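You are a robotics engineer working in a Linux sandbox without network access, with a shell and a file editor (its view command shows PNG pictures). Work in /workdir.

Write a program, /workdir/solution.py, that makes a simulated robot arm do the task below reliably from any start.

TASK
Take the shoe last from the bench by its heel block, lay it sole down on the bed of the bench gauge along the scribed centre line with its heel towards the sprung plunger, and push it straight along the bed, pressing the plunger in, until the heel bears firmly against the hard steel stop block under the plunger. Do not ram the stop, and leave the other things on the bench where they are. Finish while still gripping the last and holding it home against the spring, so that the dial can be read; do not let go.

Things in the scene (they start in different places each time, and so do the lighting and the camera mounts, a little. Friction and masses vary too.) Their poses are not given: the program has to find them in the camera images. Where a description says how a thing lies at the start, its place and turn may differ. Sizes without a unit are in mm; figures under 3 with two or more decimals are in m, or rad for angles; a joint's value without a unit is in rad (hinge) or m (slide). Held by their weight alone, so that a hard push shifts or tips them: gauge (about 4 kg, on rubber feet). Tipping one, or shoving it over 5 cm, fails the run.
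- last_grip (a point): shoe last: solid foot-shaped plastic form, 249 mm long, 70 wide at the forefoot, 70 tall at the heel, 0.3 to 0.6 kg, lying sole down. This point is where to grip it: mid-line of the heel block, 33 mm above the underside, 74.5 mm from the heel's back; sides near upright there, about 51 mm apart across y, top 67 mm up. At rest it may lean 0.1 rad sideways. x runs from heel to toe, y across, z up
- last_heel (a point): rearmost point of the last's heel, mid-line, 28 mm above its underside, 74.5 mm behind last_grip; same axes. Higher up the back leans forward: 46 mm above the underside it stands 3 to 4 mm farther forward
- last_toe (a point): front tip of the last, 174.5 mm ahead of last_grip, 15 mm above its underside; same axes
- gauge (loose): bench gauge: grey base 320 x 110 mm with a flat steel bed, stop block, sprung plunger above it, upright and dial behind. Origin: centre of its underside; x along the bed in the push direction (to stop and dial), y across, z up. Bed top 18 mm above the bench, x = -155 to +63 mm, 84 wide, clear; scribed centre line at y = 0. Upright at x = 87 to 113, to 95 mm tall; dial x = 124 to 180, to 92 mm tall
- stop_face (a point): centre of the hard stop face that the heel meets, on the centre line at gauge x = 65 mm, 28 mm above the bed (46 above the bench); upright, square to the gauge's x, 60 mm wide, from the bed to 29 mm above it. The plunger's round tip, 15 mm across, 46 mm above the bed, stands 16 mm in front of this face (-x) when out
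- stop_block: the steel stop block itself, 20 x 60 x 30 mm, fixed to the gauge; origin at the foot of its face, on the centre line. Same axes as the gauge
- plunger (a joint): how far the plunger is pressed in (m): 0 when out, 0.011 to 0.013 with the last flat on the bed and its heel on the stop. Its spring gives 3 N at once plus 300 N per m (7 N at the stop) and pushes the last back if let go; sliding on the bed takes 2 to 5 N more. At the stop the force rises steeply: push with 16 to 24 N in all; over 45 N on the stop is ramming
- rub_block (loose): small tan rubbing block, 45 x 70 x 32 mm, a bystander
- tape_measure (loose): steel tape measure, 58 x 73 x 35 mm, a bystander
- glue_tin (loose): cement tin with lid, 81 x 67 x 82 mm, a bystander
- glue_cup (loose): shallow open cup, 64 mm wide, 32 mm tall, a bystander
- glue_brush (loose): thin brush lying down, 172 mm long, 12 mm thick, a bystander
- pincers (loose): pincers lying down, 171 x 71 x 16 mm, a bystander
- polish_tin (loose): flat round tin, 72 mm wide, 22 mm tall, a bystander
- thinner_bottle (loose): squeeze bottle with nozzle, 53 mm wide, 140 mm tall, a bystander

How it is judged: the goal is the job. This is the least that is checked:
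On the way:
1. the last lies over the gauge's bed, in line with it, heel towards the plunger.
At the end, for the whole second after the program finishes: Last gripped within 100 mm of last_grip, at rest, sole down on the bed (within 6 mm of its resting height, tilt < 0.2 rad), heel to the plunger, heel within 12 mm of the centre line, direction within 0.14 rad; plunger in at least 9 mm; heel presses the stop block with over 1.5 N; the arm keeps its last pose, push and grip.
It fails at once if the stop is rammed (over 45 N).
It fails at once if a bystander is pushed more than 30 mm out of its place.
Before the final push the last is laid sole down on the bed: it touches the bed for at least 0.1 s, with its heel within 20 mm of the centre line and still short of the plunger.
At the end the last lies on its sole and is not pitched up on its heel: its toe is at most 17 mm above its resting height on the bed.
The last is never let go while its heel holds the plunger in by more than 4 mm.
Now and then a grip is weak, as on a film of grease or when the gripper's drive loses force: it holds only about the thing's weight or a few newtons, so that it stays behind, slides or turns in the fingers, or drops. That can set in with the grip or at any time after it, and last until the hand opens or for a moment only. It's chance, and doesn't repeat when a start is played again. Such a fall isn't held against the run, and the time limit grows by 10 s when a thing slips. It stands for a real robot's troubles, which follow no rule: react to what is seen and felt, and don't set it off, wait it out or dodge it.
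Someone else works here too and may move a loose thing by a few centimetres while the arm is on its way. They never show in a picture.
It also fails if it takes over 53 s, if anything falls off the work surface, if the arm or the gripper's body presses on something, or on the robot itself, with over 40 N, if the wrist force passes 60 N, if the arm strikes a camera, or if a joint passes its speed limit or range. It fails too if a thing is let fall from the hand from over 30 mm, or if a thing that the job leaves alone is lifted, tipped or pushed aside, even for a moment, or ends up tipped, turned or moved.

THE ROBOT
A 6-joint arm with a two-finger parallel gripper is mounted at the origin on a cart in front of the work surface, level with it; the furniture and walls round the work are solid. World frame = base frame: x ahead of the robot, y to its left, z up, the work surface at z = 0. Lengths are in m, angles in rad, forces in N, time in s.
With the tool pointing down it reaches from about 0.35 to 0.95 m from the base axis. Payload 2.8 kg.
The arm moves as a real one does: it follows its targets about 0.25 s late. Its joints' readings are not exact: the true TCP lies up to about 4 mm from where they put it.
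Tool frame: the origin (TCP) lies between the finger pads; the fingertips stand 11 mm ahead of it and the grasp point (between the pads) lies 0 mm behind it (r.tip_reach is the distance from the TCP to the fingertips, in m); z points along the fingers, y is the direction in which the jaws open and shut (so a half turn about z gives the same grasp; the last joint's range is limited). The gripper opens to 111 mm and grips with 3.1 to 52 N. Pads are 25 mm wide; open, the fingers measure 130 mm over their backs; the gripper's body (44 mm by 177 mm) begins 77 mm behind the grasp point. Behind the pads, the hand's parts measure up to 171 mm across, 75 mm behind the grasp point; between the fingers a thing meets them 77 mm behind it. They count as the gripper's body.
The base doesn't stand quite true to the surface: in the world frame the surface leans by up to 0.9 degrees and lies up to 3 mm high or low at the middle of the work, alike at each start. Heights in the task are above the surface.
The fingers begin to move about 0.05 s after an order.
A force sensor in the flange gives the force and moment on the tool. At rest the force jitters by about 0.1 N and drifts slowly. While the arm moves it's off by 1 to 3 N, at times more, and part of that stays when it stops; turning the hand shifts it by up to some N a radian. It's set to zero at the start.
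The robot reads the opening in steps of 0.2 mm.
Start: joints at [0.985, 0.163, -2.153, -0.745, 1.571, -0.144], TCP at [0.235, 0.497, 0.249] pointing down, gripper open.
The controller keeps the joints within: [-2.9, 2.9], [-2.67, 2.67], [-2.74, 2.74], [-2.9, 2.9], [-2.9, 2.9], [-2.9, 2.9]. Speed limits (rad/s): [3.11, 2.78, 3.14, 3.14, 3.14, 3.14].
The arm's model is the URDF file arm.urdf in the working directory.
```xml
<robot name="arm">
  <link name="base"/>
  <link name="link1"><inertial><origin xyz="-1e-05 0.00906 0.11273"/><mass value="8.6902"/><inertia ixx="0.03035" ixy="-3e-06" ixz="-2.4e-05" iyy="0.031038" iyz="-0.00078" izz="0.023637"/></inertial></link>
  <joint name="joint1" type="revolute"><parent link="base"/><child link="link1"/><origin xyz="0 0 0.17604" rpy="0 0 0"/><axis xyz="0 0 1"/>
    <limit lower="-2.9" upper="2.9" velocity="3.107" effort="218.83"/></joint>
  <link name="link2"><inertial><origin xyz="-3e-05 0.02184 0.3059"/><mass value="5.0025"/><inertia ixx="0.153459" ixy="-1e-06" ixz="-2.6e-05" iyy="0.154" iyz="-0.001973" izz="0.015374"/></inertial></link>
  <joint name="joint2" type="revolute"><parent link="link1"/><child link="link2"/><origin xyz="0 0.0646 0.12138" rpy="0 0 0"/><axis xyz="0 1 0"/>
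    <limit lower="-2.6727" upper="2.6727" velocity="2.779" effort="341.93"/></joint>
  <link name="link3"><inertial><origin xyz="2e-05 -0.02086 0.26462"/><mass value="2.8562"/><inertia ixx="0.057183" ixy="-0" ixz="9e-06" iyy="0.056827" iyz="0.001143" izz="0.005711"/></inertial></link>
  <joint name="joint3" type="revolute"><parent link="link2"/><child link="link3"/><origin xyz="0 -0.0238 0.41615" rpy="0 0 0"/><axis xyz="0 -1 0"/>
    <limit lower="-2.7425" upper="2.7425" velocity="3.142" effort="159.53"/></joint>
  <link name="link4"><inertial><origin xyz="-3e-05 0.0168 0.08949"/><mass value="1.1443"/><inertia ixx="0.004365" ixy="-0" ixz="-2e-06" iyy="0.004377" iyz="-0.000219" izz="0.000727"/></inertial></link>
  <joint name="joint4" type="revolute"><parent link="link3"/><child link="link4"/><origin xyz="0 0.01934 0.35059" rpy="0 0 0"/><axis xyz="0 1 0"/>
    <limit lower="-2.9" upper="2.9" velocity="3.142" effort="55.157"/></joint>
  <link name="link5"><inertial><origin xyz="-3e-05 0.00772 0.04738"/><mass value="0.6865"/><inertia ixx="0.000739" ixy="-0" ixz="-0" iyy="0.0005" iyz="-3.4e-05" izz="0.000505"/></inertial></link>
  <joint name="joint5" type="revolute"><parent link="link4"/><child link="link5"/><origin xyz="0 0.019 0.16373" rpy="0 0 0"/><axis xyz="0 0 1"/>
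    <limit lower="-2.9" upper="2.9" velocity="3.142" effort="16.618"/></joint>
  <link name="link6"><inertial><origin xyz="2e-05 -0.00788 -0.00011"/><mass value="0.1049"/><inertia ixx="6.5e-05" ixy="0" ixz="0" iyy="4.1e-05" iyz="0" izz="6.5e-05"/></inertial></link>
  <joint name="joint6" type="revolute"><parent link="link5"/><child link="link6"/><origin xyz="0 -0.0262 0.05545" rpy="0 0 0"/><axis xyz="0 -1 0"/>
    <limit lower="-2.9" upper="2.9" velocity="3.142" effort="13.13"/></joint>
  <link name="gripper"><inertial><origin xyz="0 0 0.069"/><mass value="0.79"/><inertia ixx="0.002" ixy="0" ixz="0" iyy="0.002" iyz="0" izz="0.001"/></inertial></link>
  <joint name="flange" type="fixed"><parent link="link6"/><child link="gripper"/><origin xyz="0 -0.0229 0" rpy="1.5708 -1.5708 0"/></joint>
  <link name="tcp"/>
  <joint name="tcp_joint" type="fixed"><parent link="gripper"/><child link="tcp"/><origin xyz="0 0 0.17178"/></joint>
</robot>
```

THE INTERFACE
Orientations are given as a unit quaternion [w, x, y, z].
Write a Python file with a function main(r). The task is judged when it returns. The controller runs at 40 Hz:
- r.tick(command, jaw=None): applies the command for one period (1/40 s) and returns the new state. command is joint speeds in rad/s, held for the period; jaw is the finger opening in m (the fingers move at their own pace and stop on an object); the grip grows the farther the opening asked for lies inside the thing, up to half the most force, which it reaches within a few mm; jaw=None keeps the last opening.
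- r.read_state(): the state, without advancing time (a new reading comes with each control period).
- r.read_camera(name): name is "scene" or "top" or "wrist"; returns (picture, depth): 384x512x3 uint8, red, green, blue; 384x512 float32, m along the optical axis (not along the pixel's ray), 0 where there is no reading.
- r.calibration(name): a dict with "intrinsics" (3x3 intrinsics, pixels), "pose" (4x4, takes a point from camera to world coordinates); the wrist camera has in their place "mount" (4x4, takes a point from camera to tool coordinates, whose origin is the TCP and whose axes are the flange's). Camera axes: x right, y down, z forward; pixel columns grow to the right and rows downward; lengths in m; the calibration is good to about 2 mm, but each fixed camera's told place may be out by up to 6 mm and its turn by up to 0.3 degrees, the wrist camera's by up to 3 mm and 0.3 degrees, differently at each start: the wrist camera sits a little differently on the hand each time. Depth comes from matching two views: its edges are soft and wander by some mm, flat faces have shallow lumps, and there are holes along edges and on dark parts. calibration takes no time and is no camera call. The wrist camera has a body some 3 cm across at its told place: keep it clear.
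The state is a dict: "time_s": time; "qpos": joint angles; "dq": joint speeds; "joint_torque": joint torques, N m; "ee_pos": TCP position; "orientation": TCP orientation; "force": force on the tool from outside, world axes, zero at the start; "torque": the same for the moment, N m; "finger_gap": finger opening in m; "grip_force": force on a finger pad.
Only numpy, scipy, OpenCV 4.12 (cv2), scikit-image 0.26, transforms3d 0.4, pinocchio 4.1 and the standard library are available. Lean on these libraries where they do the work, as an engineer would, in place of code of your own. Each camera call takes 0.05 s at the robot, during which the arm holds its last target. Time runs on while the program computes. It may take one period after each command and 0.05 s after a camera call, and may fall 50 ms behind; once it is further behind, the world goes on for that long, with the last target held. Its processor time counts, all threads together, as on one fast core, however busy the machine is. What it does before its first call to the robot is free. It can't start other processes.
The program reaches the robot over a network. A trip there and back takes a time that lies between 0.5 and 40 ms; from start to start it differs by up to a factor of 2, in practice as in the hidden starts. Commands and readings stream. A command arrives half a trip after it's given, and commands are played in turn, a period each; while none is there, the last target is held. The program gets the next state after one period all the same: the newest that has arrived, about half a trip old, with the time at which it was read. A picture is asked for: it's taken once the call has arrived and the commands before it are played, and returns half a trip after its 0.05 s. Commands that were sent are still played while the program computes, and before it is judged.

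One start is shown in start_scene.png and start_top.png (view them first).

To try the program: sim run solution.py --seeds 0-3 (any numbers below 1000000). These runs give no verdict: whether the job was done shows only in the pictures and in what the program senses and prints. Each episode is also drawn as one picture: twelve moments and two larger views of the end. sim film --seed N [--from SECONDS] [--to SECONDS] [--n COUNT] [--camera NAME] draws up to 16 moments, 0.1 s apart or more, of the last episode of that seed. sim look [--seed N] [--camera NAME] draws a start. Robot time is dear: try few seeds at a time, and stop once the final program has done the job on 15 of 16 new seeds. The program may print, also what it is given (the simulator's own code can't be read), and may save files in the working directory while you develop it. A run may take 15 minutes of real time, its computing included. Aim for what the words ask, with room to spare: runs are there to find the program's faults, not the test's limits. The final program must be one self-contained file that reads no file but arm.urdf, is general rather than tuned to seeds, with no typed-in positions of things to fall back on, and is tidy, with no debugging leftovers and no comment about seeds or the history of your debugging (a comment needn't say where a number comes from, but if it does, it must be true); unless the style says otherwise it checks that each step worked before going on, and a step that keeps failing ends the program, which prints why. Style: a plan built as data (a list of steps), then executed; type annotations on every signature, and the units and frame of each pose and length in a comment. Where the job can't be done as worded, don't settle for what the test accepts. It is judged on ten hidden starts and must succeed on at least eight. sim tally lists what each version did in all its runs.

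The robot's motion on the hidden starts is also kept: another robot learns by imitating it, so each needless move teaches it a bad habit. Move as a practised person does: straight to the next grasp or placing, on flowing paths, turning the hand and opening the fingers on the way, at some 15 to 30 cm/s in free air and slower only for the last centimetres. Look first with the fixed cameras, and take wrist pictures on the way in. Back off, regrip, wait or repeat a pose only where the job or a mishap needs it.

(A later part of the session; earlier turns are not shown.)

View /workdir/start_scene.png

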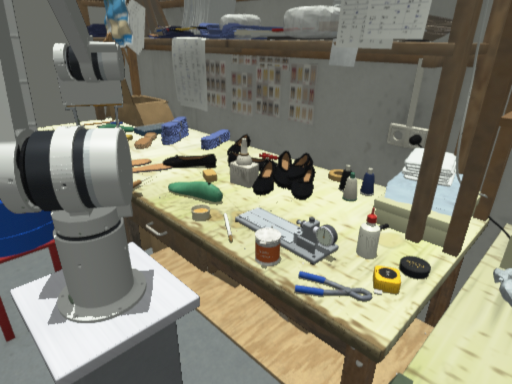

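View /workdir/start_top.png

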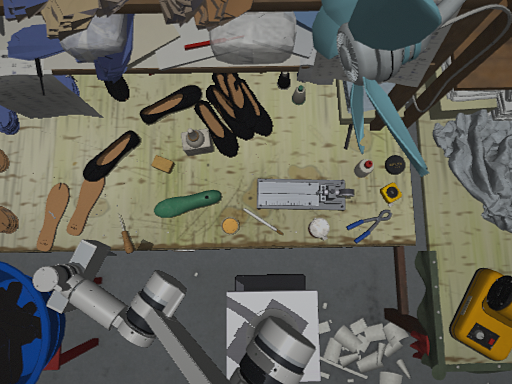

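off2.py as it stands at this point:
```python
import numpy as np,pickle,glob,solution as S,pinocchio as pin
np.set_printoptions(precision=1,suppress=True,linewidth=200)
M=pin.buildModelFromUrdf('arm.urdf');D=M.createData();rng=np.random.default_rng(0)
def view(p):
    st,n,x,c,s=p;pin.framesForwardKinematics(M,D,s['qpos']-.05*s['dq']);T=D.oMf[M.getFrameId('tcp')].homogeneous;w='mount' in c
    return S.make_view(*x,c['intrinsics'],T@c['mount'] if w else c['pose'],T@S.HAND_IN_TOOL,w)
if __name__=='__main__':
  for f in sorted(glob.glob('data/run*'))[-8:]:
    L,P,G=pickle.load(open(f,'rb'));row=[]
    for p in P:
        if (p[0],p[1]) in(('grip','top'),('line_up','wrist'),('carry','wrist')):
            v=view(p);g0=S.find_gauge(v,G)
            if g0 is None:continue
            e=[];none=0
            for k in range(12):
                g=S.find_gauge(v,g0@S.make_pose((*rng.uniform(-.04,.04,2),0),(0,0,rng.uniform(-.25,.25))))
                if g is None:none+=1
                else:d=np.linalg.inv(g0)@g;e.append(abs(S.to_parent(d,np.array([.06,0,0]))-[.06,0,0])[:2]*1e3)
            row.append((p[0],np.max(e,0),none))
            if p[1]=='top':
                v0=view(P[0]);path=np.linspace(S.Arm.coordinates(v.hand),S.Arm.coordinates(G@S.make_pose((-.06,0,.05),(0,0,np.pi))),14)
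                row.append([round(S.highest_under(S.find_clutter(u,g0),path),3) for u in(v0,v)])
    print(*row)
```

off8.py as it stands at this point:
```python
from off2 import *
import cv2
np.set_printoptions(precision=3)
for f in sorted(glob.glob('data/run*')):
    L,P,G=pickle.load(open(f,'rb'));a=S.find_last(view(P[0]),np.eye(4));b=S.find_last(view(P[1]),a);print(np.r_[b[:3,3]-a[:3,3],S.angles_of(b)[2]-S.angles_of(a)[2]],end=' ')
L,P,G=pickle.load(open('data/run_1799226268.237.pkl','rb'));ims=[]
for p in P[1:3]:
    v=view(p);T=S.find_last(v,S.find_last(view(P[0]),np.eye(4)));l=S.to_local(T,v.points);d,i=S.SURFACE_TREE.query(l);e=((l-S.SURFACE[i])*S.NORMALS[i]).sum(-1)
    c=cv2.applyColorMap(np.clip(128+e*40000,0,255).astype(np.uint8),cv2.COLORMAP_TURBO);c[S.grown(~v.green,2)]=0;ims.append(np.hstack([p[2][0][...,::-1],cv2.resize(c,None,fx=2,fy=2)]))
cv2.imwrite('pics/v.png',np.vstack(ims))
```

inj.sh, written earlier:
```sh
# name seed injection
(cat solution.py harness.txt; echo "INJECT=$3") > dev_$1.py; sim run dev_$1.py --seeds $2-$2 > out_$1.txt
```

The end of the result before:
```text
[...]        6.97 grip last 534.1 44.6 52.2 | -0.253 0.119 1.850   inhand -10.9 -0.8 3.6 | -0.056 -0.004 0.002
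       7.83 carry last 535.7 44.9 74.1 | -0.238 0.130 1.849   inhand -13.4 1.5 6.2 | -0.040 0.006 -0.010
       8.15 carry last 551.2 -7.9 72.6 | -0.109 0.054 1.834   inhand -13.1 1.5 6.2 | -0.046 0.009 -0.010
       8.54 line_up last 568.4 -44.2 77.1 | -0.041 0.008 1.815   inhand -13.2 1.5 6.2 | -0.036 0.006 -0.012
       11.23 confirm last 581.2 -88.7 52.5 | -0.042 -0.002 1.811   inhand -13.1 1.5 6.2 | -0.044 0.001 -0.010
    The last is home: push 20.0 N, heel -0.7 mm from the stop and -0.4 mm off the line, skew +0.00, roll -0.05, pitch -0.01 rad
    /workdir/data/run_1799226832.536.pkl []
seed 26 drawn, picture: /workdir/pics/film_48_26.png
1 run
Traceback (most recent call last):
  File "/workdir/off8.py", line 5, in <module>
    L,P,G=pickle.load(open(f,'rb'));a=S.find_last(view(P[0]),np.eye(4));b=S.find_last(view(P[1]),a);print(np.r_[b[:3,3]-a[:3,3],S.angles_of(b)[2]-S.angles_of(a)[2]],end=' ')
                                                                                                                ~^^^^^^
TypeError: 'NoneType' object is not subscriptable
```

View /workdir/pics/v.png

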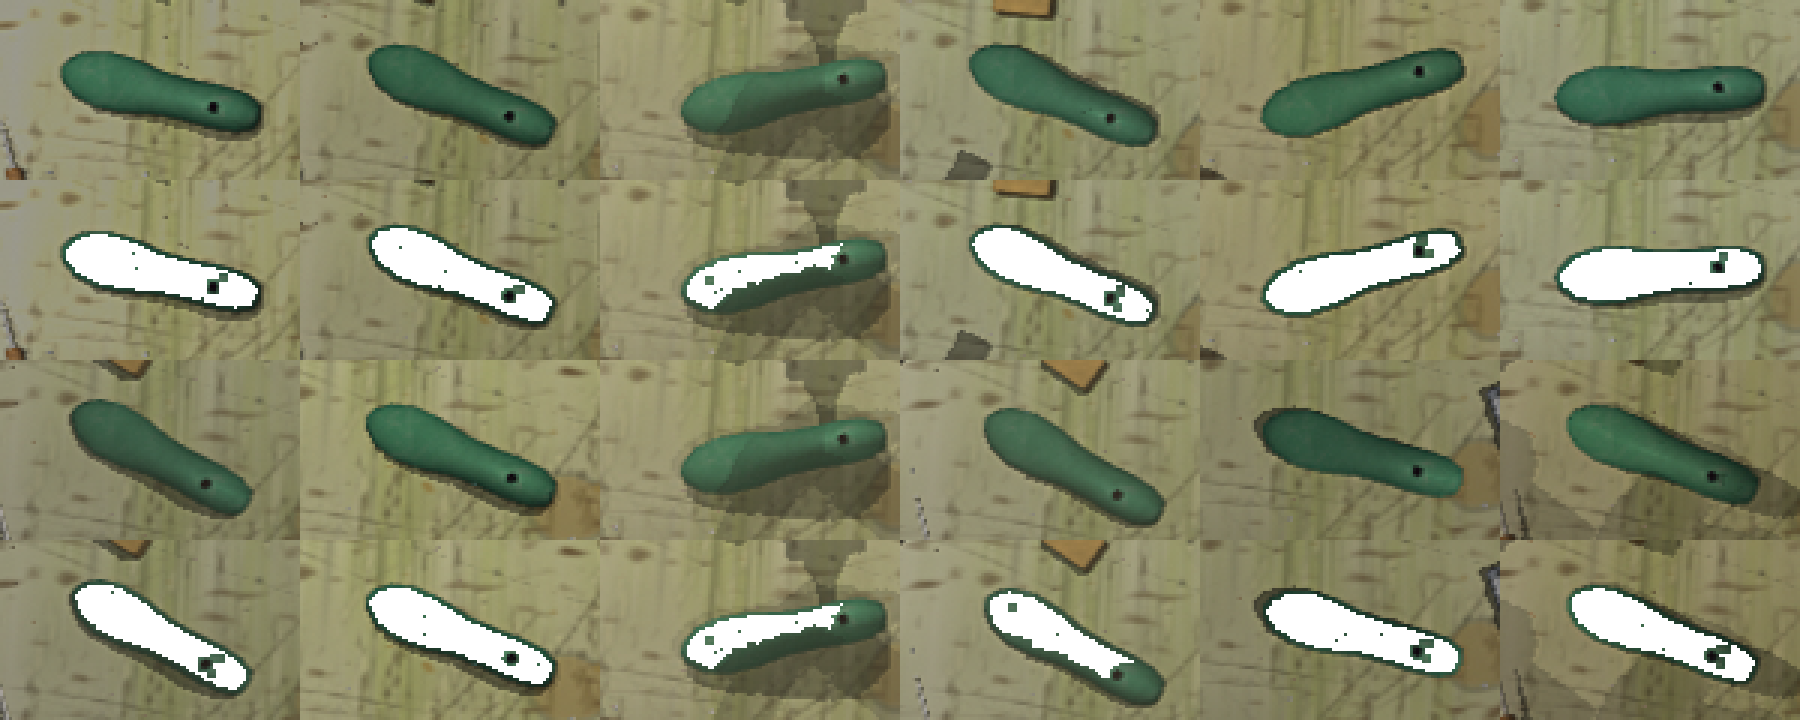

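```bash
cd /workdir; cat > off8.py <<'E'
from off2 import *
import cv2
np.set_printoptions(precision=3)
al=S.align_last;rec=[]
def a2(p,g): r=al(p,g);rec.append(r);return r
S.align_last=a2;ims=[];bad=[];allm=[]
for f in sorted(glob.glob('data/run*')):
    L,P,G=pickle.load(open(f,'rb'));a=S.find_last(view(P[0]),np.eye(4));assert a is not None;a0=a
    for p in P[1:5]:
        if p[1]!='wrist':continue
        rec.clear();v=view(p);b=S.find_last(v,a);m,T=min(rec,key=lambda r:r[0]);a=T;allm.append(m);bad.append((m,p,v,T,f))
    assert abs(S.angles_of(a)[2]-S.angles_of(a0)[2])<.3,f
print(np.percentile(allm,[50,90,97,100])*1e3)
for m,p,v,T,f in sorted(bad,key=lambda b:-b[0])[:6]:
    print(f,m);l=S.to_local(T,v.points);d,i=S.SURFACE_TREE.query(l);e=((l-S.SURFACE[i])*S.NORMALS[i]).sum(-1)
    c=cv2.applyColorMap(np.clip(128+e*40000,0,255).astype(np.uint8),cv2.COLORMAP_TURBO);c[S.grown(~v.green,2)]=0;ims.append(np.hstack([p[2][0][...,::-1],cv2.resize(c,None,fx=2,fy=2)]))
cv2.imwrite('pics/v.png',np.hstack([np.vstack(ims[:3]),np.vstack(ims[3:])]))
E
python off8.py
```

View /workdir/pics/v.png

```text
[0.495 0.579 0.619 2.046]
data/run_1799225542.129.pkl 0.0020463482790128557
data/run_1799225980.931.pkl 0.0006369386064689887
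data/run_1799226751.277.pkl 0.0006213715196108862
data/run_1799226857.300.pkl 0.0006213715196108862
data/run_1799226487.380.pkl 0.0006166026969631957
data/run_1799226316.979.pkl 0.0006106808528263912
```

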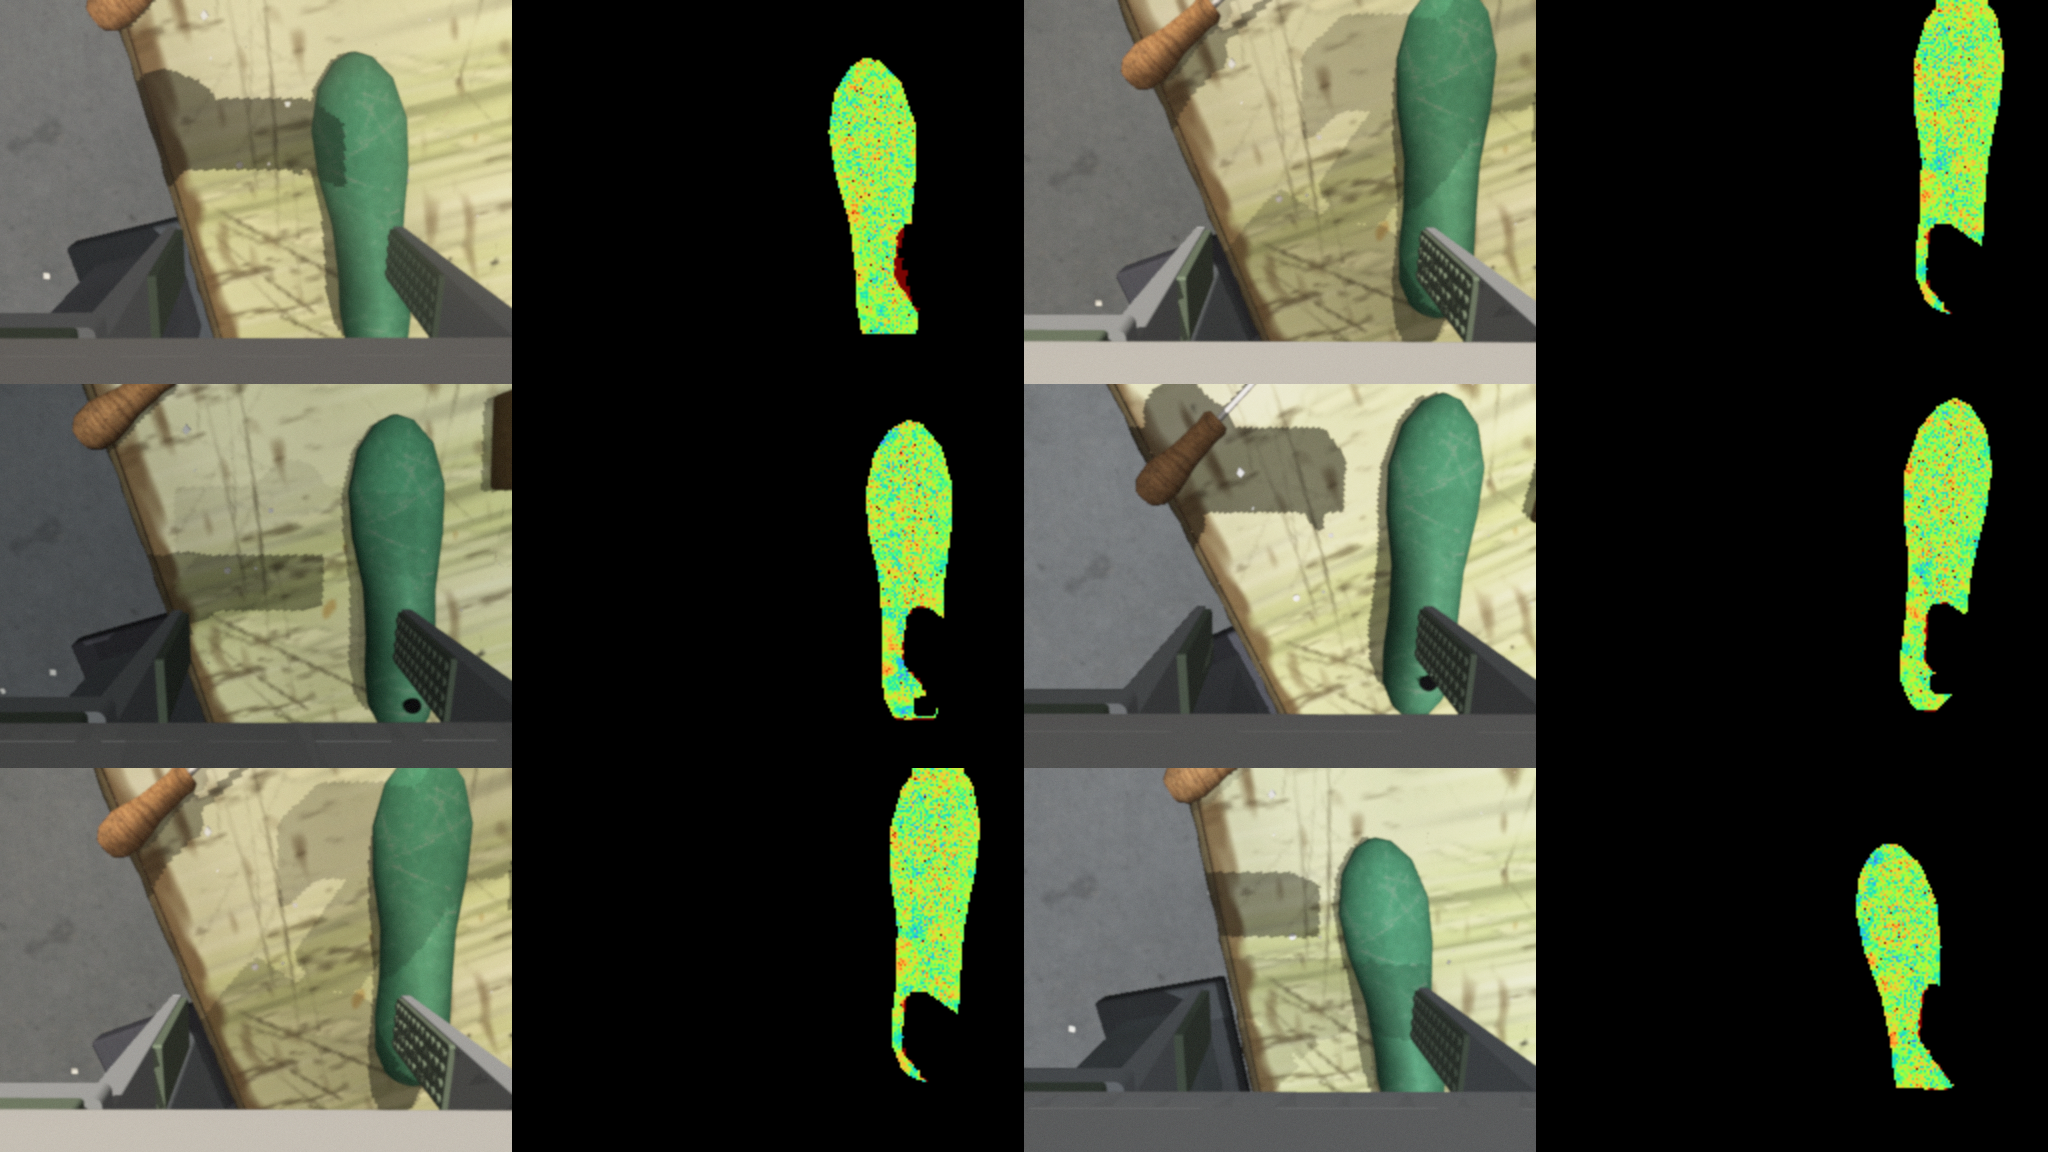

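```bash
cd /workdir && cat -n solution.py | sed -n 1,480p
```

```bash
cd /workdir && cat -n solution.py | sed -n 480,1000p
```

```bash
cd /workdir && cat off8.py ed.py inj.sh harness.txt; ls; sim tally | tail -30
```

```text
     1	"""Lay a shoe last on the bench gauge and hold its heel home against the stop.
     2	
     3	Units are m, rad, s and N throughout. A Pose is a 4x4 matrix; `a_in_b` takes
     4	points from frame a to frame b, and a pose without such a name is in the world.
     5	  world  the robot's base: x ahead, y left, z up
     6	  hand   origin at the TCP, y between the jaws, z up the fingers (the tool
     7	         frame turned half about its x), so x is to the toe when the last is held
     8	  last   origin at last_grip, x from heel to toe, z up
     9	  gauge  origin at the centre of its underside, x towards the stop, z up
    10	"""
    11	from collections import Counter, deque
    12	from dataclasses import dataclass, field
    13	from itertools import product
    14	from typing import Any, Callable
    15	
    16	import cv2
    17	import numpy as np
    18	import pinocchio as pin
    19	from scipy.optimize import least_squares
    20	from scipy.spatial import cKDTree
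    21	from scipy.spatial.transform import Rotation
    22	from scipy.special import expit
    23	
    24	Array = np.ndarray
    25	Pose = np.ndarray
    26	
    27	# --- The robot ---------------------------------------------------------------
    28	PERIOD = 1 / 40             # s, control period
    29	LAG = 0.25                  # s, by which the arm follows its target
    30	EXPOSURE = 0.05             # s, from a picture to the state read after it
    31	FREE_SPEED = 0.29           # m/s, peak TCP speed in free air
    32	TURN_SPEED = 1.1            # rad/s, peak turning speed of the hand
    33	PUSH_STIFFNESS = 4500.0     # N/m, of the arm along the bed, roughly
    34	SPLAY = 0.0025              # m, that the arm gives away from its base as it bears down
    35	ELBOW = 2                   # index of the elbow joint
    36	HAND_IN_TOOL = np.diag([1.0, -1.0, -1.0, 1.0])
    37	# m, hand frame: corners of the fingertips, opened and closed on the last
    38	FINGERTIPS = np.array(list(product((-0.0125, 0.0125), (-0.055, -0.026, 0.026, 0.055), (-0.011,))))
    39	WORK_AREA = ((0.33, 0.85), (-0.55, 0.60))   # m, world x and y ranges searched
    40	
    41	# --- The last (m, last frame) ------------------------------------------------
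    42	HEEL = np.array([-0.0745, 0.0, -0.005])     # rearmost point
    43	TOE = np.array([0.1745, 0.0, -0.018])       # front tip
    44	SOLE_DEPTH = 0.033                          # underside below the origin
    45	# The pads go on the waist at the front of the heel block, over its widest line:
    46	# both their edges bear there, which keeps the heavy forepart from tipping down.
    47	GRASP = np.array([0.014, 0.0, -0.007])
    48	# Sections made of two half ellipses, after wrist-camera scans. Columns: x, half
    49	# width, and the heights of top, widest line and bottom above the underside.
    50	SECTIONS = 1e-3 * np.array([
    51	    [-74.5, 4.0, 34.0, 28.0, 20], [-71, 14.0, 46.0, 26.0, 10], [-61.5, 20.7, 52.9, 26.0, 4],
    52	    [-51.5, 22.5, 59.3, 26.0, 2], [-36.5, 25.2, 64.2, 25.0, 0], [-21.5, 27.0, 68.0, 24.0, 0],
    53	    [3.5, 25.7, 67.5, 22.0, 0], [23.5, 25.7, 63.4, 21.0, 0], [43.5, 26.6, 58.5, 19.0, 0],
    54	    [63.5, 29.9, 52.2, 16.5, 0], [83.5, 33.4, 45.1, 14.5, 0], [103.5, 35.0, 39.8, 13.5, 0],
    55	    [123.5, 35.1, 35.0, 12.0, 0], [143.5, 29.7, 29.9, 11.0, 1], [158.5, 24.2, 25.4, 10.0, 3],
    56	    [171, 11.0, 20.0, 11.0, 6], [174.5, 3.0, 16.0, 13.0, 10]])
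    57	
    58	# --- The gauge (m, gauge frame) ----------------------------------------------
    59	BASE_HALF = np.array([0.160, 0.055])        # half length and half width
    60	BASE_TOP, BED_TOP = 0.014, 0.018            # z
    61	BED_X, BED_HALF_WIDTH = (-0.155, 0.063), 0.042
    62	HEAD_X = (0.065, 0.180)                     # stop block, upright and dial
    63	STOP_X = 0.065                              # the heel's x when it is home
    64	PLUNGER_X = 0.053                           # the heel's x as it meets the plunger
    65	HOVER_X, TIGHT_HOVER_X = 0.023, 0.037       # the heel's x over the bed; with a thing behind it
    66	LAY_X = 0.042                               # the heel's greatest x as it lands
    67	
    68	# --- The job -----------------------------------------------------------------
    69	JAW_OPEN = 0.090            # m, finger gap on the way to the last
    70	HELD_GAP = (0.044, 0.072)   # m, finger gap on the heel block, whichever way it is rolled
    71	FIRM_GRIP = 18.0            # N, least pad force of a sound grip
    72	HOVER = 0.075               # m, TCP above the grasp, fingertips clear of the last
    73	CARRY_CLEARANCE = 0.026     # m, sole above the highest thing under the path
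    74	LAY_HOVER = 0.008           # m, sole above the bed until the gauge is checked
    75	GLIDE_SPEED = 0.015         # m/s, along the bed as the last lands
    76	BED_LOAD = (8.0, 20.0)      # N, of the sole on the bed; it also keeps the gauge from sliding
    77	PUSH_FORCE = 19.5           # N, in all, along the bed
    78	FIRM_PUSH = (16.0, 24.0)    # N, range of a push that holds the last home
    79	MAX_HAND_ROLL = 0.55        # rad, sideways lean that keeps the hand clear of the bench
    80	MAX_TRIES = 4               # failures of one step that end the program
    81	
    82	
    83	class Fault(Exception):
    84	    """A step did not work; the message says why."""
    85	
    86	
    87	# --- Geometry ----------------------------------------------------------------
    88	
    89	def make_pose(position: Any = (0, 0, 0), angles: Any = (0, 0, 0)) -> Pose:
    90	    """Pose from a position (m) and roll, pitch, yaw (rad), both in the parent frame."""
    91	    pose = np.eye(4)
    92	    pose[:3, :3] = pin.rpy.rpyToMatrix(*map(float, angles))
    93	    pose[:3, 3] = position
    94	    return pose
    95	
    96	
    97	def angles_of(pose: Pose) -> Array:
    98	    """Roll, pitch and yaw (rad) of a pose in its parent frame."""
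    99	    return pin.rpy.matrixToRpy(np.ascontiguousarray(pose[:3, :3]))
   100	
   101	
   102	def to_parent(pose: Pose, points: Array) -> Array:
   103	    """Points (m) in the pose's own frame, expressed in its parent frame."""
   104	    return points @ pose[:3, :3].T + pose[:3, 3]
   105	
   106	
   107	def to_local(pose: Pose, points: Array) -> Array:
   108	    """Points (m) in the pose's parent frame, expressed in its own frame."""
   109	    return (points - pose[:3, 3]) @ pose[:3, :3]
   110	
   111	
   112	def raised(pose: Pose, height: float) -> Pose:
   113	    """The world pose moved straight up by `height` (m)."""
   114	    return make_pose((0, 0, height)) @ pose
   115	
   116	
   117	def offset_between(a: Pose, b: Pose) -> tuple[float, float]:
   118	    """Distance (m) and angle (rad) between two poses given in the same frame."""
   119	    turn = Rotation.from_matrix(a[:3, :3].T @ b[:3, :3]).magnitude()
   120	    return float(np.linalg.norm(a[:3, 3] - b[:3, 3])), float(turn)
   121	
   122	
   123	def wrap(angle: float) -> float:
   124	    """The angle (rad) brought into -pi..pi."""
   125	    return (angle + np.pi) % (2 * np.pi) - np.pi
   126	
   127	
   128	# --- Seeing ------------------------------------------------------------------
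   129	
   130	@dataclass
   131	class View:
   132	    """One picture as an image-shaped point cloud."""
   133	    points: Array       # m, world; rows x columns x 3
   134	    valid: Array        # pixels that have a depth
   135	    green: Array        # pixels of the last's colour
   136	    hand: Pose          # world pose of the hand as the picture was taken
   137	    close: bool         # taken by the wrist camera
   138	
   139	
   140	def make_view(picture: Array, depth: Array, intrinsics: Array, camera: Pose, hand: Pose,
   141	              close: bool) -> View:
   142	    """Turn a picture and its depth (m) into a View; `camera` and `hand` are in the world."""
   143	    stride = 2 if close else 1
   144	    rows, columns = np.ogrid[:depth.shape[0]:stride, :depth.shape[1]:stride]
   145	    depth = depth[::stride, ::stride]
   146	    points = np.dstack([(columns - intrinsics[0, 2]) / intrinsics[0, 0] * depth,
   147	                        (rows - intrinsics[1, 2]) / intrinsics[1, 1] * depth, depth])
   148	    hsv = cv2.cvtColor(np.ascontiguousarray(picture[::stride, ::stride]), cv2.COLOR_RGB2HSV)
   149	    green = cv2.inRange(hsv, (46, 42, 15), (92, 255, 255)) > 0
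   150	    points = to_parent(camera, points.reshape(-1, 3)).reshape(points.shape)
   151	    view = View(points, depth > 0, green, hand, close)
   152	    if not close:                           # far depth is biased, and the bench is at z = 0
   153	        points[..., 2] -= fit_bench(view) @ (*np.mean(WORK_AREA, axis=1), 1)
   154	    return view
   155	
   156	
   157	def grown(mask: Array, pixels: int) -> Array:
   158	    """The image mask widened by some pixels on every side."""
   159	    return cv2.dilate(mask.astype(np.uint8), np.ones((2 * pixels + 1,) * 2, np.uint8)) > 0
   160	
   161	
   162	def thinned(points: Array, count: int) -> Array:
   163	    """At most `count` of the rows, evenly picked."""
   164	    return points[np.linspace(0, len(points) - 1, min(count, len(points))).astype(int)]
   165	
   166	
   167	def over_bench(view: View, top: float) -> Array:
   168	    """Mask of the pixels inside the work area and below world z = `top` (m)."""
   169	    (x0, x1), (y0, y1) = WORK_AREA
   170	    x, y, z = np.moveaxis(view.points, -1, 0)
   171	    return view.valid & (x > x0) & (x < x1) & (y > y0) & (y < y1) & (z > -0.03) & (z < top)
   172	
   173	
   174	def fit_bench(view: View) -> Array:
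   175	    """The bench top as (a, b, c): world z = a x + b y + c (m)."""
   176	    points = thinned(view.points[over_bench(view, 0.03)], 3000)
   177	    if len(points) < 500:
   178	        raise Fault("the bench is not in view")
   179	    design = np.c_[points[:, :2], np.ones(len(points))]
   180	    plane = np.array([0.0, 0.0, np.percentile(points[:, 2], 30)])
   181	    for band in (0.008, 0.005, 0.004, 0.003):
   182	        near = np.abs(design @ plane - points[:, 2]) < band
   183	        plane = np.linalg.lstsq(design[near], points[near, 2], rcond=None)[0]
   184	    return plane
   185	
   186	
   187	def height_above(bench: Array, points: Array) -> Array:
   188	    """Heights (m) of world points above the bench plane."""
   189	    return points[..., 2] - points[..., :2] @ bench[:2] - bench[2]
   190	
   191	
   192	def last_surface() -> tuple[Array, Array]:
   193	    """Points (m) and unit normals on the last's surface, in the last frame."""
   194	    x = np.linspace(SECTIONS[0, 0], SECTIONS[-1, 0], 125)
   195	    half, top, widest, bottom = (np.interp(x, SECTIONS[:, 0], c)[:, None] for c in SECTIONS.T[1:])
   196	    around = np.linspace(0, 2 * np.pi, 90)
   197	    rise = np.where(around < np.pi, top - widest, widest - bottom) * np.sin(around)
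   198	    grid = np.dstack([np.repeat(x[:, None], len(around), axis=1), half * np.cos(around),
   199	                      widest + rise - SOLE_DEPTH])
   200	    normals = np.cross(np.gradient(grid, axis=1), np.gradient(grid, axis=0)).reshape(-1, 3)
   201	    return grid.reshape(-1, 3), normals / np.linalg.norm(normals, axis=1, keepdims=True)
   202	
   203	
   204	SURFACE, NORMALS = last_surface()
   205	SURFACE_TREE = cKDTree(SURFACE)
   206	
   207	
   208	def align_last(points: Array, pose: Pose) -> tuple[float, Pose]:
   209	    """Point-to-plane ICP of world points (m): mean misfit (m) and the last's world pose."""
   210	    damping = np.diag([1e-2] * 3 + [1e-4] * 3)
   211	    for _ in range(14):
   212	        local = to_local(pose, points)
   213	        distance, nearest = SURFACE_TREE.query(local, eps=0.1)
   214	        normals = NORMALS[nearest]
   215	        error = np.sum((local - SURFACE[nearest]) * normals, axis=1)
   216	        jacobian = np.c_[normals, np.cross(local, normals)]
   217	        weighted = jacobian.T / (1 + (distance / max(0.002, 2 * np.median(distance))) ** 2)
   218	        step = np.linalg.solve(weighted @ jacobian + damping, weighted @ error)
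   219	        if np.linalg.norm(step[:3]) > 0.05:
   220	            return np.inf, pose
   221	        pose = pose @ make_pose(step[:3], step[3:])
   222	        if np.abs(step[:3]).max() < 1e-4 and np.abs(step[3:]).max() < 1e-3:
   223	            break
   224	    return float(np.mean(np.maximum(np.abs(error), distance - 0.0015))), pose
   225	
   226	
   227	def guess_last(points: Array, toe: Array, station: float, roll: float) -> Pose:
   228	    """Rough world pose of the last from world points (m) on its upper side.
   229	
   230	    The points run along the world direction `toe` and are centred at last
   231	    x = `station` (m); the last is rolled by `roll` (rad).
   232	    """
   233	    x, _, z = to_parent(make_pose(angles=(roll, 0, 0)), SURFACE).T
   234	    back, ridge, front = (z[np.abs(x - station - dx) < 0.004].max() for dx in (-0.04, 0, 0.04))
   235	    pitch = np.arctan2(front - back, 0.08) - np.arcsin(toe[2])
   236	    pose = make_pose(points.mean(axis=0), (0, pitch, np.arctan2(toe[1], toe[0])))
   237	    return pose @ make_pose((-station, 0, 0.007 - ridge), (roll, 0, 0))
   238	
   239	
   240	def find_last(view: View, expected: Pose, fallen: bool = False) -> Pose | None:
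   241	    """World pose of the last, or None if nothing in view has its colour and shape.
   242	
   243	    A close view is fitted starting from the `expected` world pose; a last that
   244	    may have `fallen` is also tried on its sides and back.
   245	    """
   246	    mask = ~grown(~view.green, 2 if view.close else 1) & over_bench(view, 0.25)
   247	    count, labels, stats, _ = cv2.connectedComponentsWithStats(mask.astype(np.uint8))
   248	    if count < 2 or stats[1:, cv2.CC_STAT_AREA].max() < (1200 if view.close else 200):
   249	        return None
   250	    points = thinned(view.points[labels == 1 + stats[1:, cv2.CC_STAT_AREA].argmax()], 500)
   251	    axis = np.linalg.svd(points - points.mean(axis=0), full_matrices=False)[2][0]
   252	    if not view.close:                      # from afar, only a whole last on its sole will do
   253	        toe = -axis * np.sign(axis[2])      # its top slopes down to the toe
   254	        misfit, pose = align_last(points, guess_last(points, toe, 0.05, 0.0))
   255	        if np.ptp(points @ axis) < 0.2 or misfit > 0.004:
   256	            return None
   257	        return make_pose(pose[:3, 3], (0, 0, angles_of(pose)[2]))
   258	    toe = axis * np.sign(axis @ expected[:3, 0])            # it does not turn end for end
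   259	    rolls, good = ((0.0, 1.6, -1.6, np.pi), 0.0005) if fallen else ((0.0,), 0.0007)    # rad, m
   260	    fits = [align_last(points, expected)]
   261	    for roll, station in product(rolls, (0.05, 0.0, 0.1, -0.03)):
   262	        if fits[-1][0] < good:
   263	            break
   264	        fits.append(align_last(points, guess_last(points, toe, station, roll)))
   265	    misfit, pose = min(fits, key=lambda fit: fit[0])
   266	    return pose if misfit < 0.0013 else None
   267	
   268	
   269	def gauge_profile(xy: Array, placing: Array, blur: float) -> Array:
   270	    """Heights (m) of base and bed at world xy (m), for a gauge at world (x, y, yaw)."""
   271	    cos, sin = np.cos(placing[2]), np.sin(placing[2])
   272	    x, y = ((xy - placing[:2]) @ np.array([[cos, -sin], [sin, cos]])).T
   273	    base = np.minimum(BASE_HALF[0] - np.abs(x), BASE_HALF[1] - np.abs(y))
   274	    bed = np.minimum(np.minimum(x - BED_X[0], BED_X[1] - x), BED_HALF_WIDTH - np.abs(y))
   275	    return BASE_TOP * expit(base / blur) + (BED_TOP - BASE_TOP) * expit(bed / blur)
   276	
   277	
   278	def search_gauge(xy: Array, heights: Array, expected: Array | None) -> Array:
   279	    """World (x, y, yaw) of the low slab with bare bench round it that best fits the base."""
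   280	    cell, rim = 0.005, 4                    # m, and cells of bench round the base
   281	    votes = np.where(heights > BASE_TOP * 0.6, 1.0, -1.0)
   282	    box = tuple(int(n) for n in 2 * np.round(BASE_HALF[::-1] / cell) + 1)
   283	    if expected is None:
   284	        centre, reach, yaws = xy.mean(axis=0), 0.6, np.arange(0, np.pi, 0.1)
   285	    else:
   286	        centre, reach, yaws = expected[:2], 0.26, expected[2] + np.linspace(-0.36, 0.36, 13)
   287	    half = int(reach / cell)
   288	    size = 2 * half + 1
   289	    shift = cell * np.hypot(*np.ogrid[-half:half + 1, -half:half + 1])
   290	    best = (-np.inf, np.zeros(3))
   291	    for yaw in yaws:
   292	        turn = np.array([[np.cos(yaw), -np.sin(yaw)], [np.sin(yaw), np.cos(yaw)]])
   293	        i, j = np.clip(np.round((xy - centre) @ turn / cell) + half, 0, size - 1).astype(int).T
   294	        grid = np.bincount(i * size + j, votes, size * size).reshape(size, size)[1:-1, 1:-1]
   295	        grid = np.pad(grid, 1).astype(np.float32)
   296	        inner, outer = (cv2.boxFilter(grid, -1, (box[0] + more, box[1] + more), normalize=False,
   297	                                      borderType=cv2.BORDER_CONSTANT) for more in (0, 2 * rim))
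   298	        score = inner if expected is not None else 2 * inner - outer
   299	        if expected is not None:            # of equal fits, the one nearest the old place
   300	            score = np.where(shift < 0.08, score - 500 * shift - 60 * abs(yaw - expected[2]), -1e9)
   301	        peak = np.unravel_index(score.argmax(), score.shape)
   302	        if score[peak] > best[0]:
   303	            best = (score[peak], np.r_[centre + turn @ (np.array(peak) - half) * cell, yaw])
   304	    return best[1]
   305	
   306	
   307	def find_gauge(view: View, expected: Pose | None = None) -> Pose | None:
   308	    """World pose of the gauge, or None if it does not show."""
   309	    bench = fit_bench(view)
   310	    heights = height_above(bench, view.points)
   311	    tall = view.valid & (heights > BED_TOP + 0.010)
   312	    low = over_bench(view, 0.05) & ~grown(tall | view.green, 3 if view.close else 1)
   313	    samples = np.c_[view.points[low][:, :2], heights[low]]
   314	    before = None
   315	    if expected is not None:
   316	        before = np.r_[expected[:2, 3], angles_of(expected)[2]]
   317	        samples = samples[np.linalg.norm(samples[:, :2] - before[:2], axis=1) < 0.26]
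   318	    coarse = thinned(samples, 9000)
   319	    placing = search_gauge(coarse[:, :2], coarse[:, 2], before)
   320	    if expected is None:                    # the stop and dial are at the tall end
   321	        frame = make_pose((*placing[:2], 0), (0, 0, placing[2]))
   322	        x, y, _ = to_local(frame, view.points[tall & (heights < 0.11)]).T
   323	        head = x[(np.abs(y) < 0.03) & (np.abs(x) > HEAD_X[0]) & (np.abs(x) < HEAD_X[1])]
   324	        if len(head) < 50:
   325	            return None
   326	        placing[2] += np.pi if np.median(head) < 0 else 0.0
   327	    near = thinned(samples[gauge_profile(samples[:, :2], placing, 0.005) > 0.0004], 3000)
   328	    if np.count_nonzero(near[:, 2] > BASE_TOP * 0.6) < 200:
   329	        return None
   330	    blur, noise = (0.001, 0.002) if view.close else (0.002, 0.004)      # m
   331	
   332	    def residuals(trial: Array) -> Array:
   333	        """Height errors (m), and a weak pull that steadies what the view leaves open."""
   334	        return np.r_[gauge_profile(near[:, :2], trial, blur) - near[:, 2],
   335	                     (trial - placing) * (0.3, 0.3, 0.03)]
   336	
   337	    fit = least_squares(residuals, placing, loss="soft_l1", f_scale=noise,
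   338	                        x_scale=(0.01, 0.01, 0.1), xtol=1e-4, max_nfev=12)
   339	    if np.mean(np.abs(fit.fun) < 2 * noise) < 0.75:
   340	        return None
   341	    x, y, yaw = fit.x
   342	    lean = make_pose((x, y, bench @ (x, y, 1)), (bench[1], -bench[0], 0))
   343	    return lean @ make_pose(angles=(0, 0, yaw))
   344	
   345	
   346	def find_clutter(view: View, gauge: Pose) -> Array:
   347	    """World points (m) on whatever stands on the bench besides last, gauge and robot."""
   348	    heights = np.where(view.valid, height_above(fit_bench(view), view.points), 0)
   349	    standing = cv2.medianBlur(heights.astype(np.float32), 3) > 0.012
   350	    points = view.points[over_bench(view, 0.16) & standing
   351	                         & ~grown(view.green | (heights > 0.16), 4)]
   352	    off_gauge = (np.abs(to_local(gauge, points)[:, :2]) > BASE_HALF + (0.035, 0.012)).any(axis=1)
   353	    off_hand = (np.abs(to_local(view.hand, points)[:, :2]) > (0.11, 0.12)).any(axis=1)
   354	    return points[off_gauge & off_hand]
   355	
   356	
   357	# --- Moving ------------------------------------------------------------------
   358	
   359	@dataclass
   360	class Stroke:
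   361	    """One smooth displacement of the hand. Overlapping strokes add up to a flowing path."""
   362	    change: Array       # world x, y, z (m) and roll, pitch, yaw (rad)
   363	    start: float        # s, on the arm's clock
   364	    duration: float     # s
   365	
   366	    def at(self, clock: float) -> Array:
   367	        """The part of the change (m, rad) made by this time (s)."""
   368	        phase = min(max((clock - self.start) / self.duration, 0.0), 1.0)
   369	        return self.change * (1 - np.cos(np.pi * phase)) / 2
   370	
   371	
   372	def stroke_time(change: Array, speed: float) -> float:
   373	    """Duration (s) of a stroke with this change (m, rad) that peaks at `speed` (m/s)."""
   374	    return np.pi / 2 * max(np.linalg.norm(change[:3]) / speed,
   375	                           np.linalg.norm(change[3:]) / TURN_SPEED)
   376	
   377	
   378	ALL_AXES = np.ones(6)
   379	VERTICAL = np.array([0.0, 0, 1, 0, 0, 0])
   380	LEVEL = ALL_AXES - VERTICAL
   381	
   382	
   383	class Arm:
   384	    """Streams the hand's planned path to the robot and reads its senses."""
   385	
   386	    def __init__(self, robot: Any) -> None:
   387	        self.robot = robot
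   388	        self.model = pin.buildModelFromUrdf("arm.urdf")
   389	        self.data = self.model.createData()
   390	        self.tcp = self.model.getFrameId("tcp")
   391	        self.state = robot.read_state()
   392	        self.joints = np.array(self.state["qpos"])      # rad, the controller's target
   393	        self.origin = self.coordinates(self.hand)       # where the strokes start from
   394	        self.strokes: list[Stroke] = []
   395	        self.clock = 0.0                                # s, along the planned path
   396	        self.behind = 0.0                               # s, lost to pictures
   397	        self.jaw: float | None = None                   # m, opening asked for
   398	        self.forces = deque([self.state["force"]], maxlen=8)    # N, world
   399	
   400	    def hand_at(self, joints: Array) -> Pose:
   401	        """World pose of the hand at these joint angles (rad)."""
   402	        pin.framesForwardKinematics(self.model, self.data, joints)
   403	        return self.data.oMf[self.tcp].homogeneous @ HAND_IN_TOOL
   404	
   405	    @staticmethod
   406	    def coordinates(pose: Pose) -> Array:
   407	        """World x, y, z (m), roll, pitch, yaw (rad), the yaw within the last joint's turn."""
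   408	        roll, pitch, yaw = angles_of(pose)
   409	        bearing = np.arctan2(pose[1, 3], pose[0, 3])
   410	        return np.r_[pose[:3, 3], roll, pitch, bearing + wrap(yaw - bearing)]
   411	
   412	    @property
   413	    def hand(self) -> Pose:
   414	        """World pose of the hand, as measured."""
   415	        return self.hand_at(np.array(self.state["qpos"]))
   416	
   417	    @property
   418	    def target(self) -> Array:
   419	        """World coordinates (m, rad) that the hand is asked to be at now."""
   420	        return self.origin + sum(stroke.at(self.clock) for stroke in self.strokes)
   421	
   422	    @property
   423	    def goal(self) -> Array:
   424	        """World coordinates (m, rad) at which the planned path ends."""
   425	        return self.origin + sum(stroke.change for stroke in self.strokes)
   426	
   427	    @property
   428	    def goal_pose(self) -> Pose:
   429	        """World pose of the hand at the end of the planned path."""
   430	        return make_pose(self.goal[:3], self.goal[3:])
   431	
   432	    @property
   433	    def time_left(self) -> float:
   434	        """Time (s) until the planned path ends."""
   435	        return max([0.0] + [s.start + s.duration - self.clock for s in self.strokes])
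   436	
   437	    def force(self, readings: int = 3) -> Array:
   438	        """Force on the tool (N, world), averaged over the newest readings."""
   439	        return np.mean(list(self.forces)[-readings:], axis=0)
   440	
   441	    def distance_to(self, pose: Pose) -> float:
   442	        """Distance (m) from the measured TCP to a world pose."""
   443	        return float(np.linalg.norm(self.state["ee_pos"] - pose[:3, 3]))
   444	
   445	    def add(self, strokes: list[Stroke], delay: float) -> None:
   446	        """Lay the strokes over the planned path, to start after `delay` (s)."""
   447	        self.strokes += [Stroke(s.change, self.clock + delay + s.start, s.duration)
   448	                         for s in strokes]
   449	
   450	    def move(self, pose: Pose, axes: Array = ALL_AXES, speed: float = FREE_SPEED,
   451	             least: float = 0.3, delay: float = 0.0) -> float:
   452	        """Add a stroke that makes the path end at the world pose, on the chosen axes.
   453	
   454	        It starts after `delay` (s), peaks at `speed` (m/s) and takes at least
   455	        `least` (s). Returns its duration (s).
   456	        """
   457	        change = (self.coordinates(pose) - self.goal) * axes
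   458	        duration = max(least, stroke_time(change, speed))
   459	        self.add([Stroke(change, 0.0, duration)], delay)
   460	        return duration
   461	
   462	    def nudge(self, shift: Array) -> None:
   463	        """Shift the whole path by a small world displacement (m)."""
   464	        self.origin[:3] += shift
   465	
   466	    def ease_up(self, height: float) -> None:
   467	        """Shift the path up by a small `height` (m) with the elbow alone.
   468	
   469	        The shoulder and wrist stick too much to meter a light contact force.
   470	        """
   471	        bent = self.joints + np.eye(6)[ELBOW] * 1e-3
   472	        change = self.coordinates(self.hand_at(bent)) - self.coordinates(self.hand_at(self.joints))
   473	        self.origin += change * height / change[2]
   474	
   475	    def halt(self) -> None:
   476	        """Drop the rest of the planned path."""
   477	        self.origin, self.strokes = self.target, []
   478	
   479	    def yield_to_contact(self) -> None:
   480	        """Halt, and take back the travel that the lagging arm has yet to make."""
```

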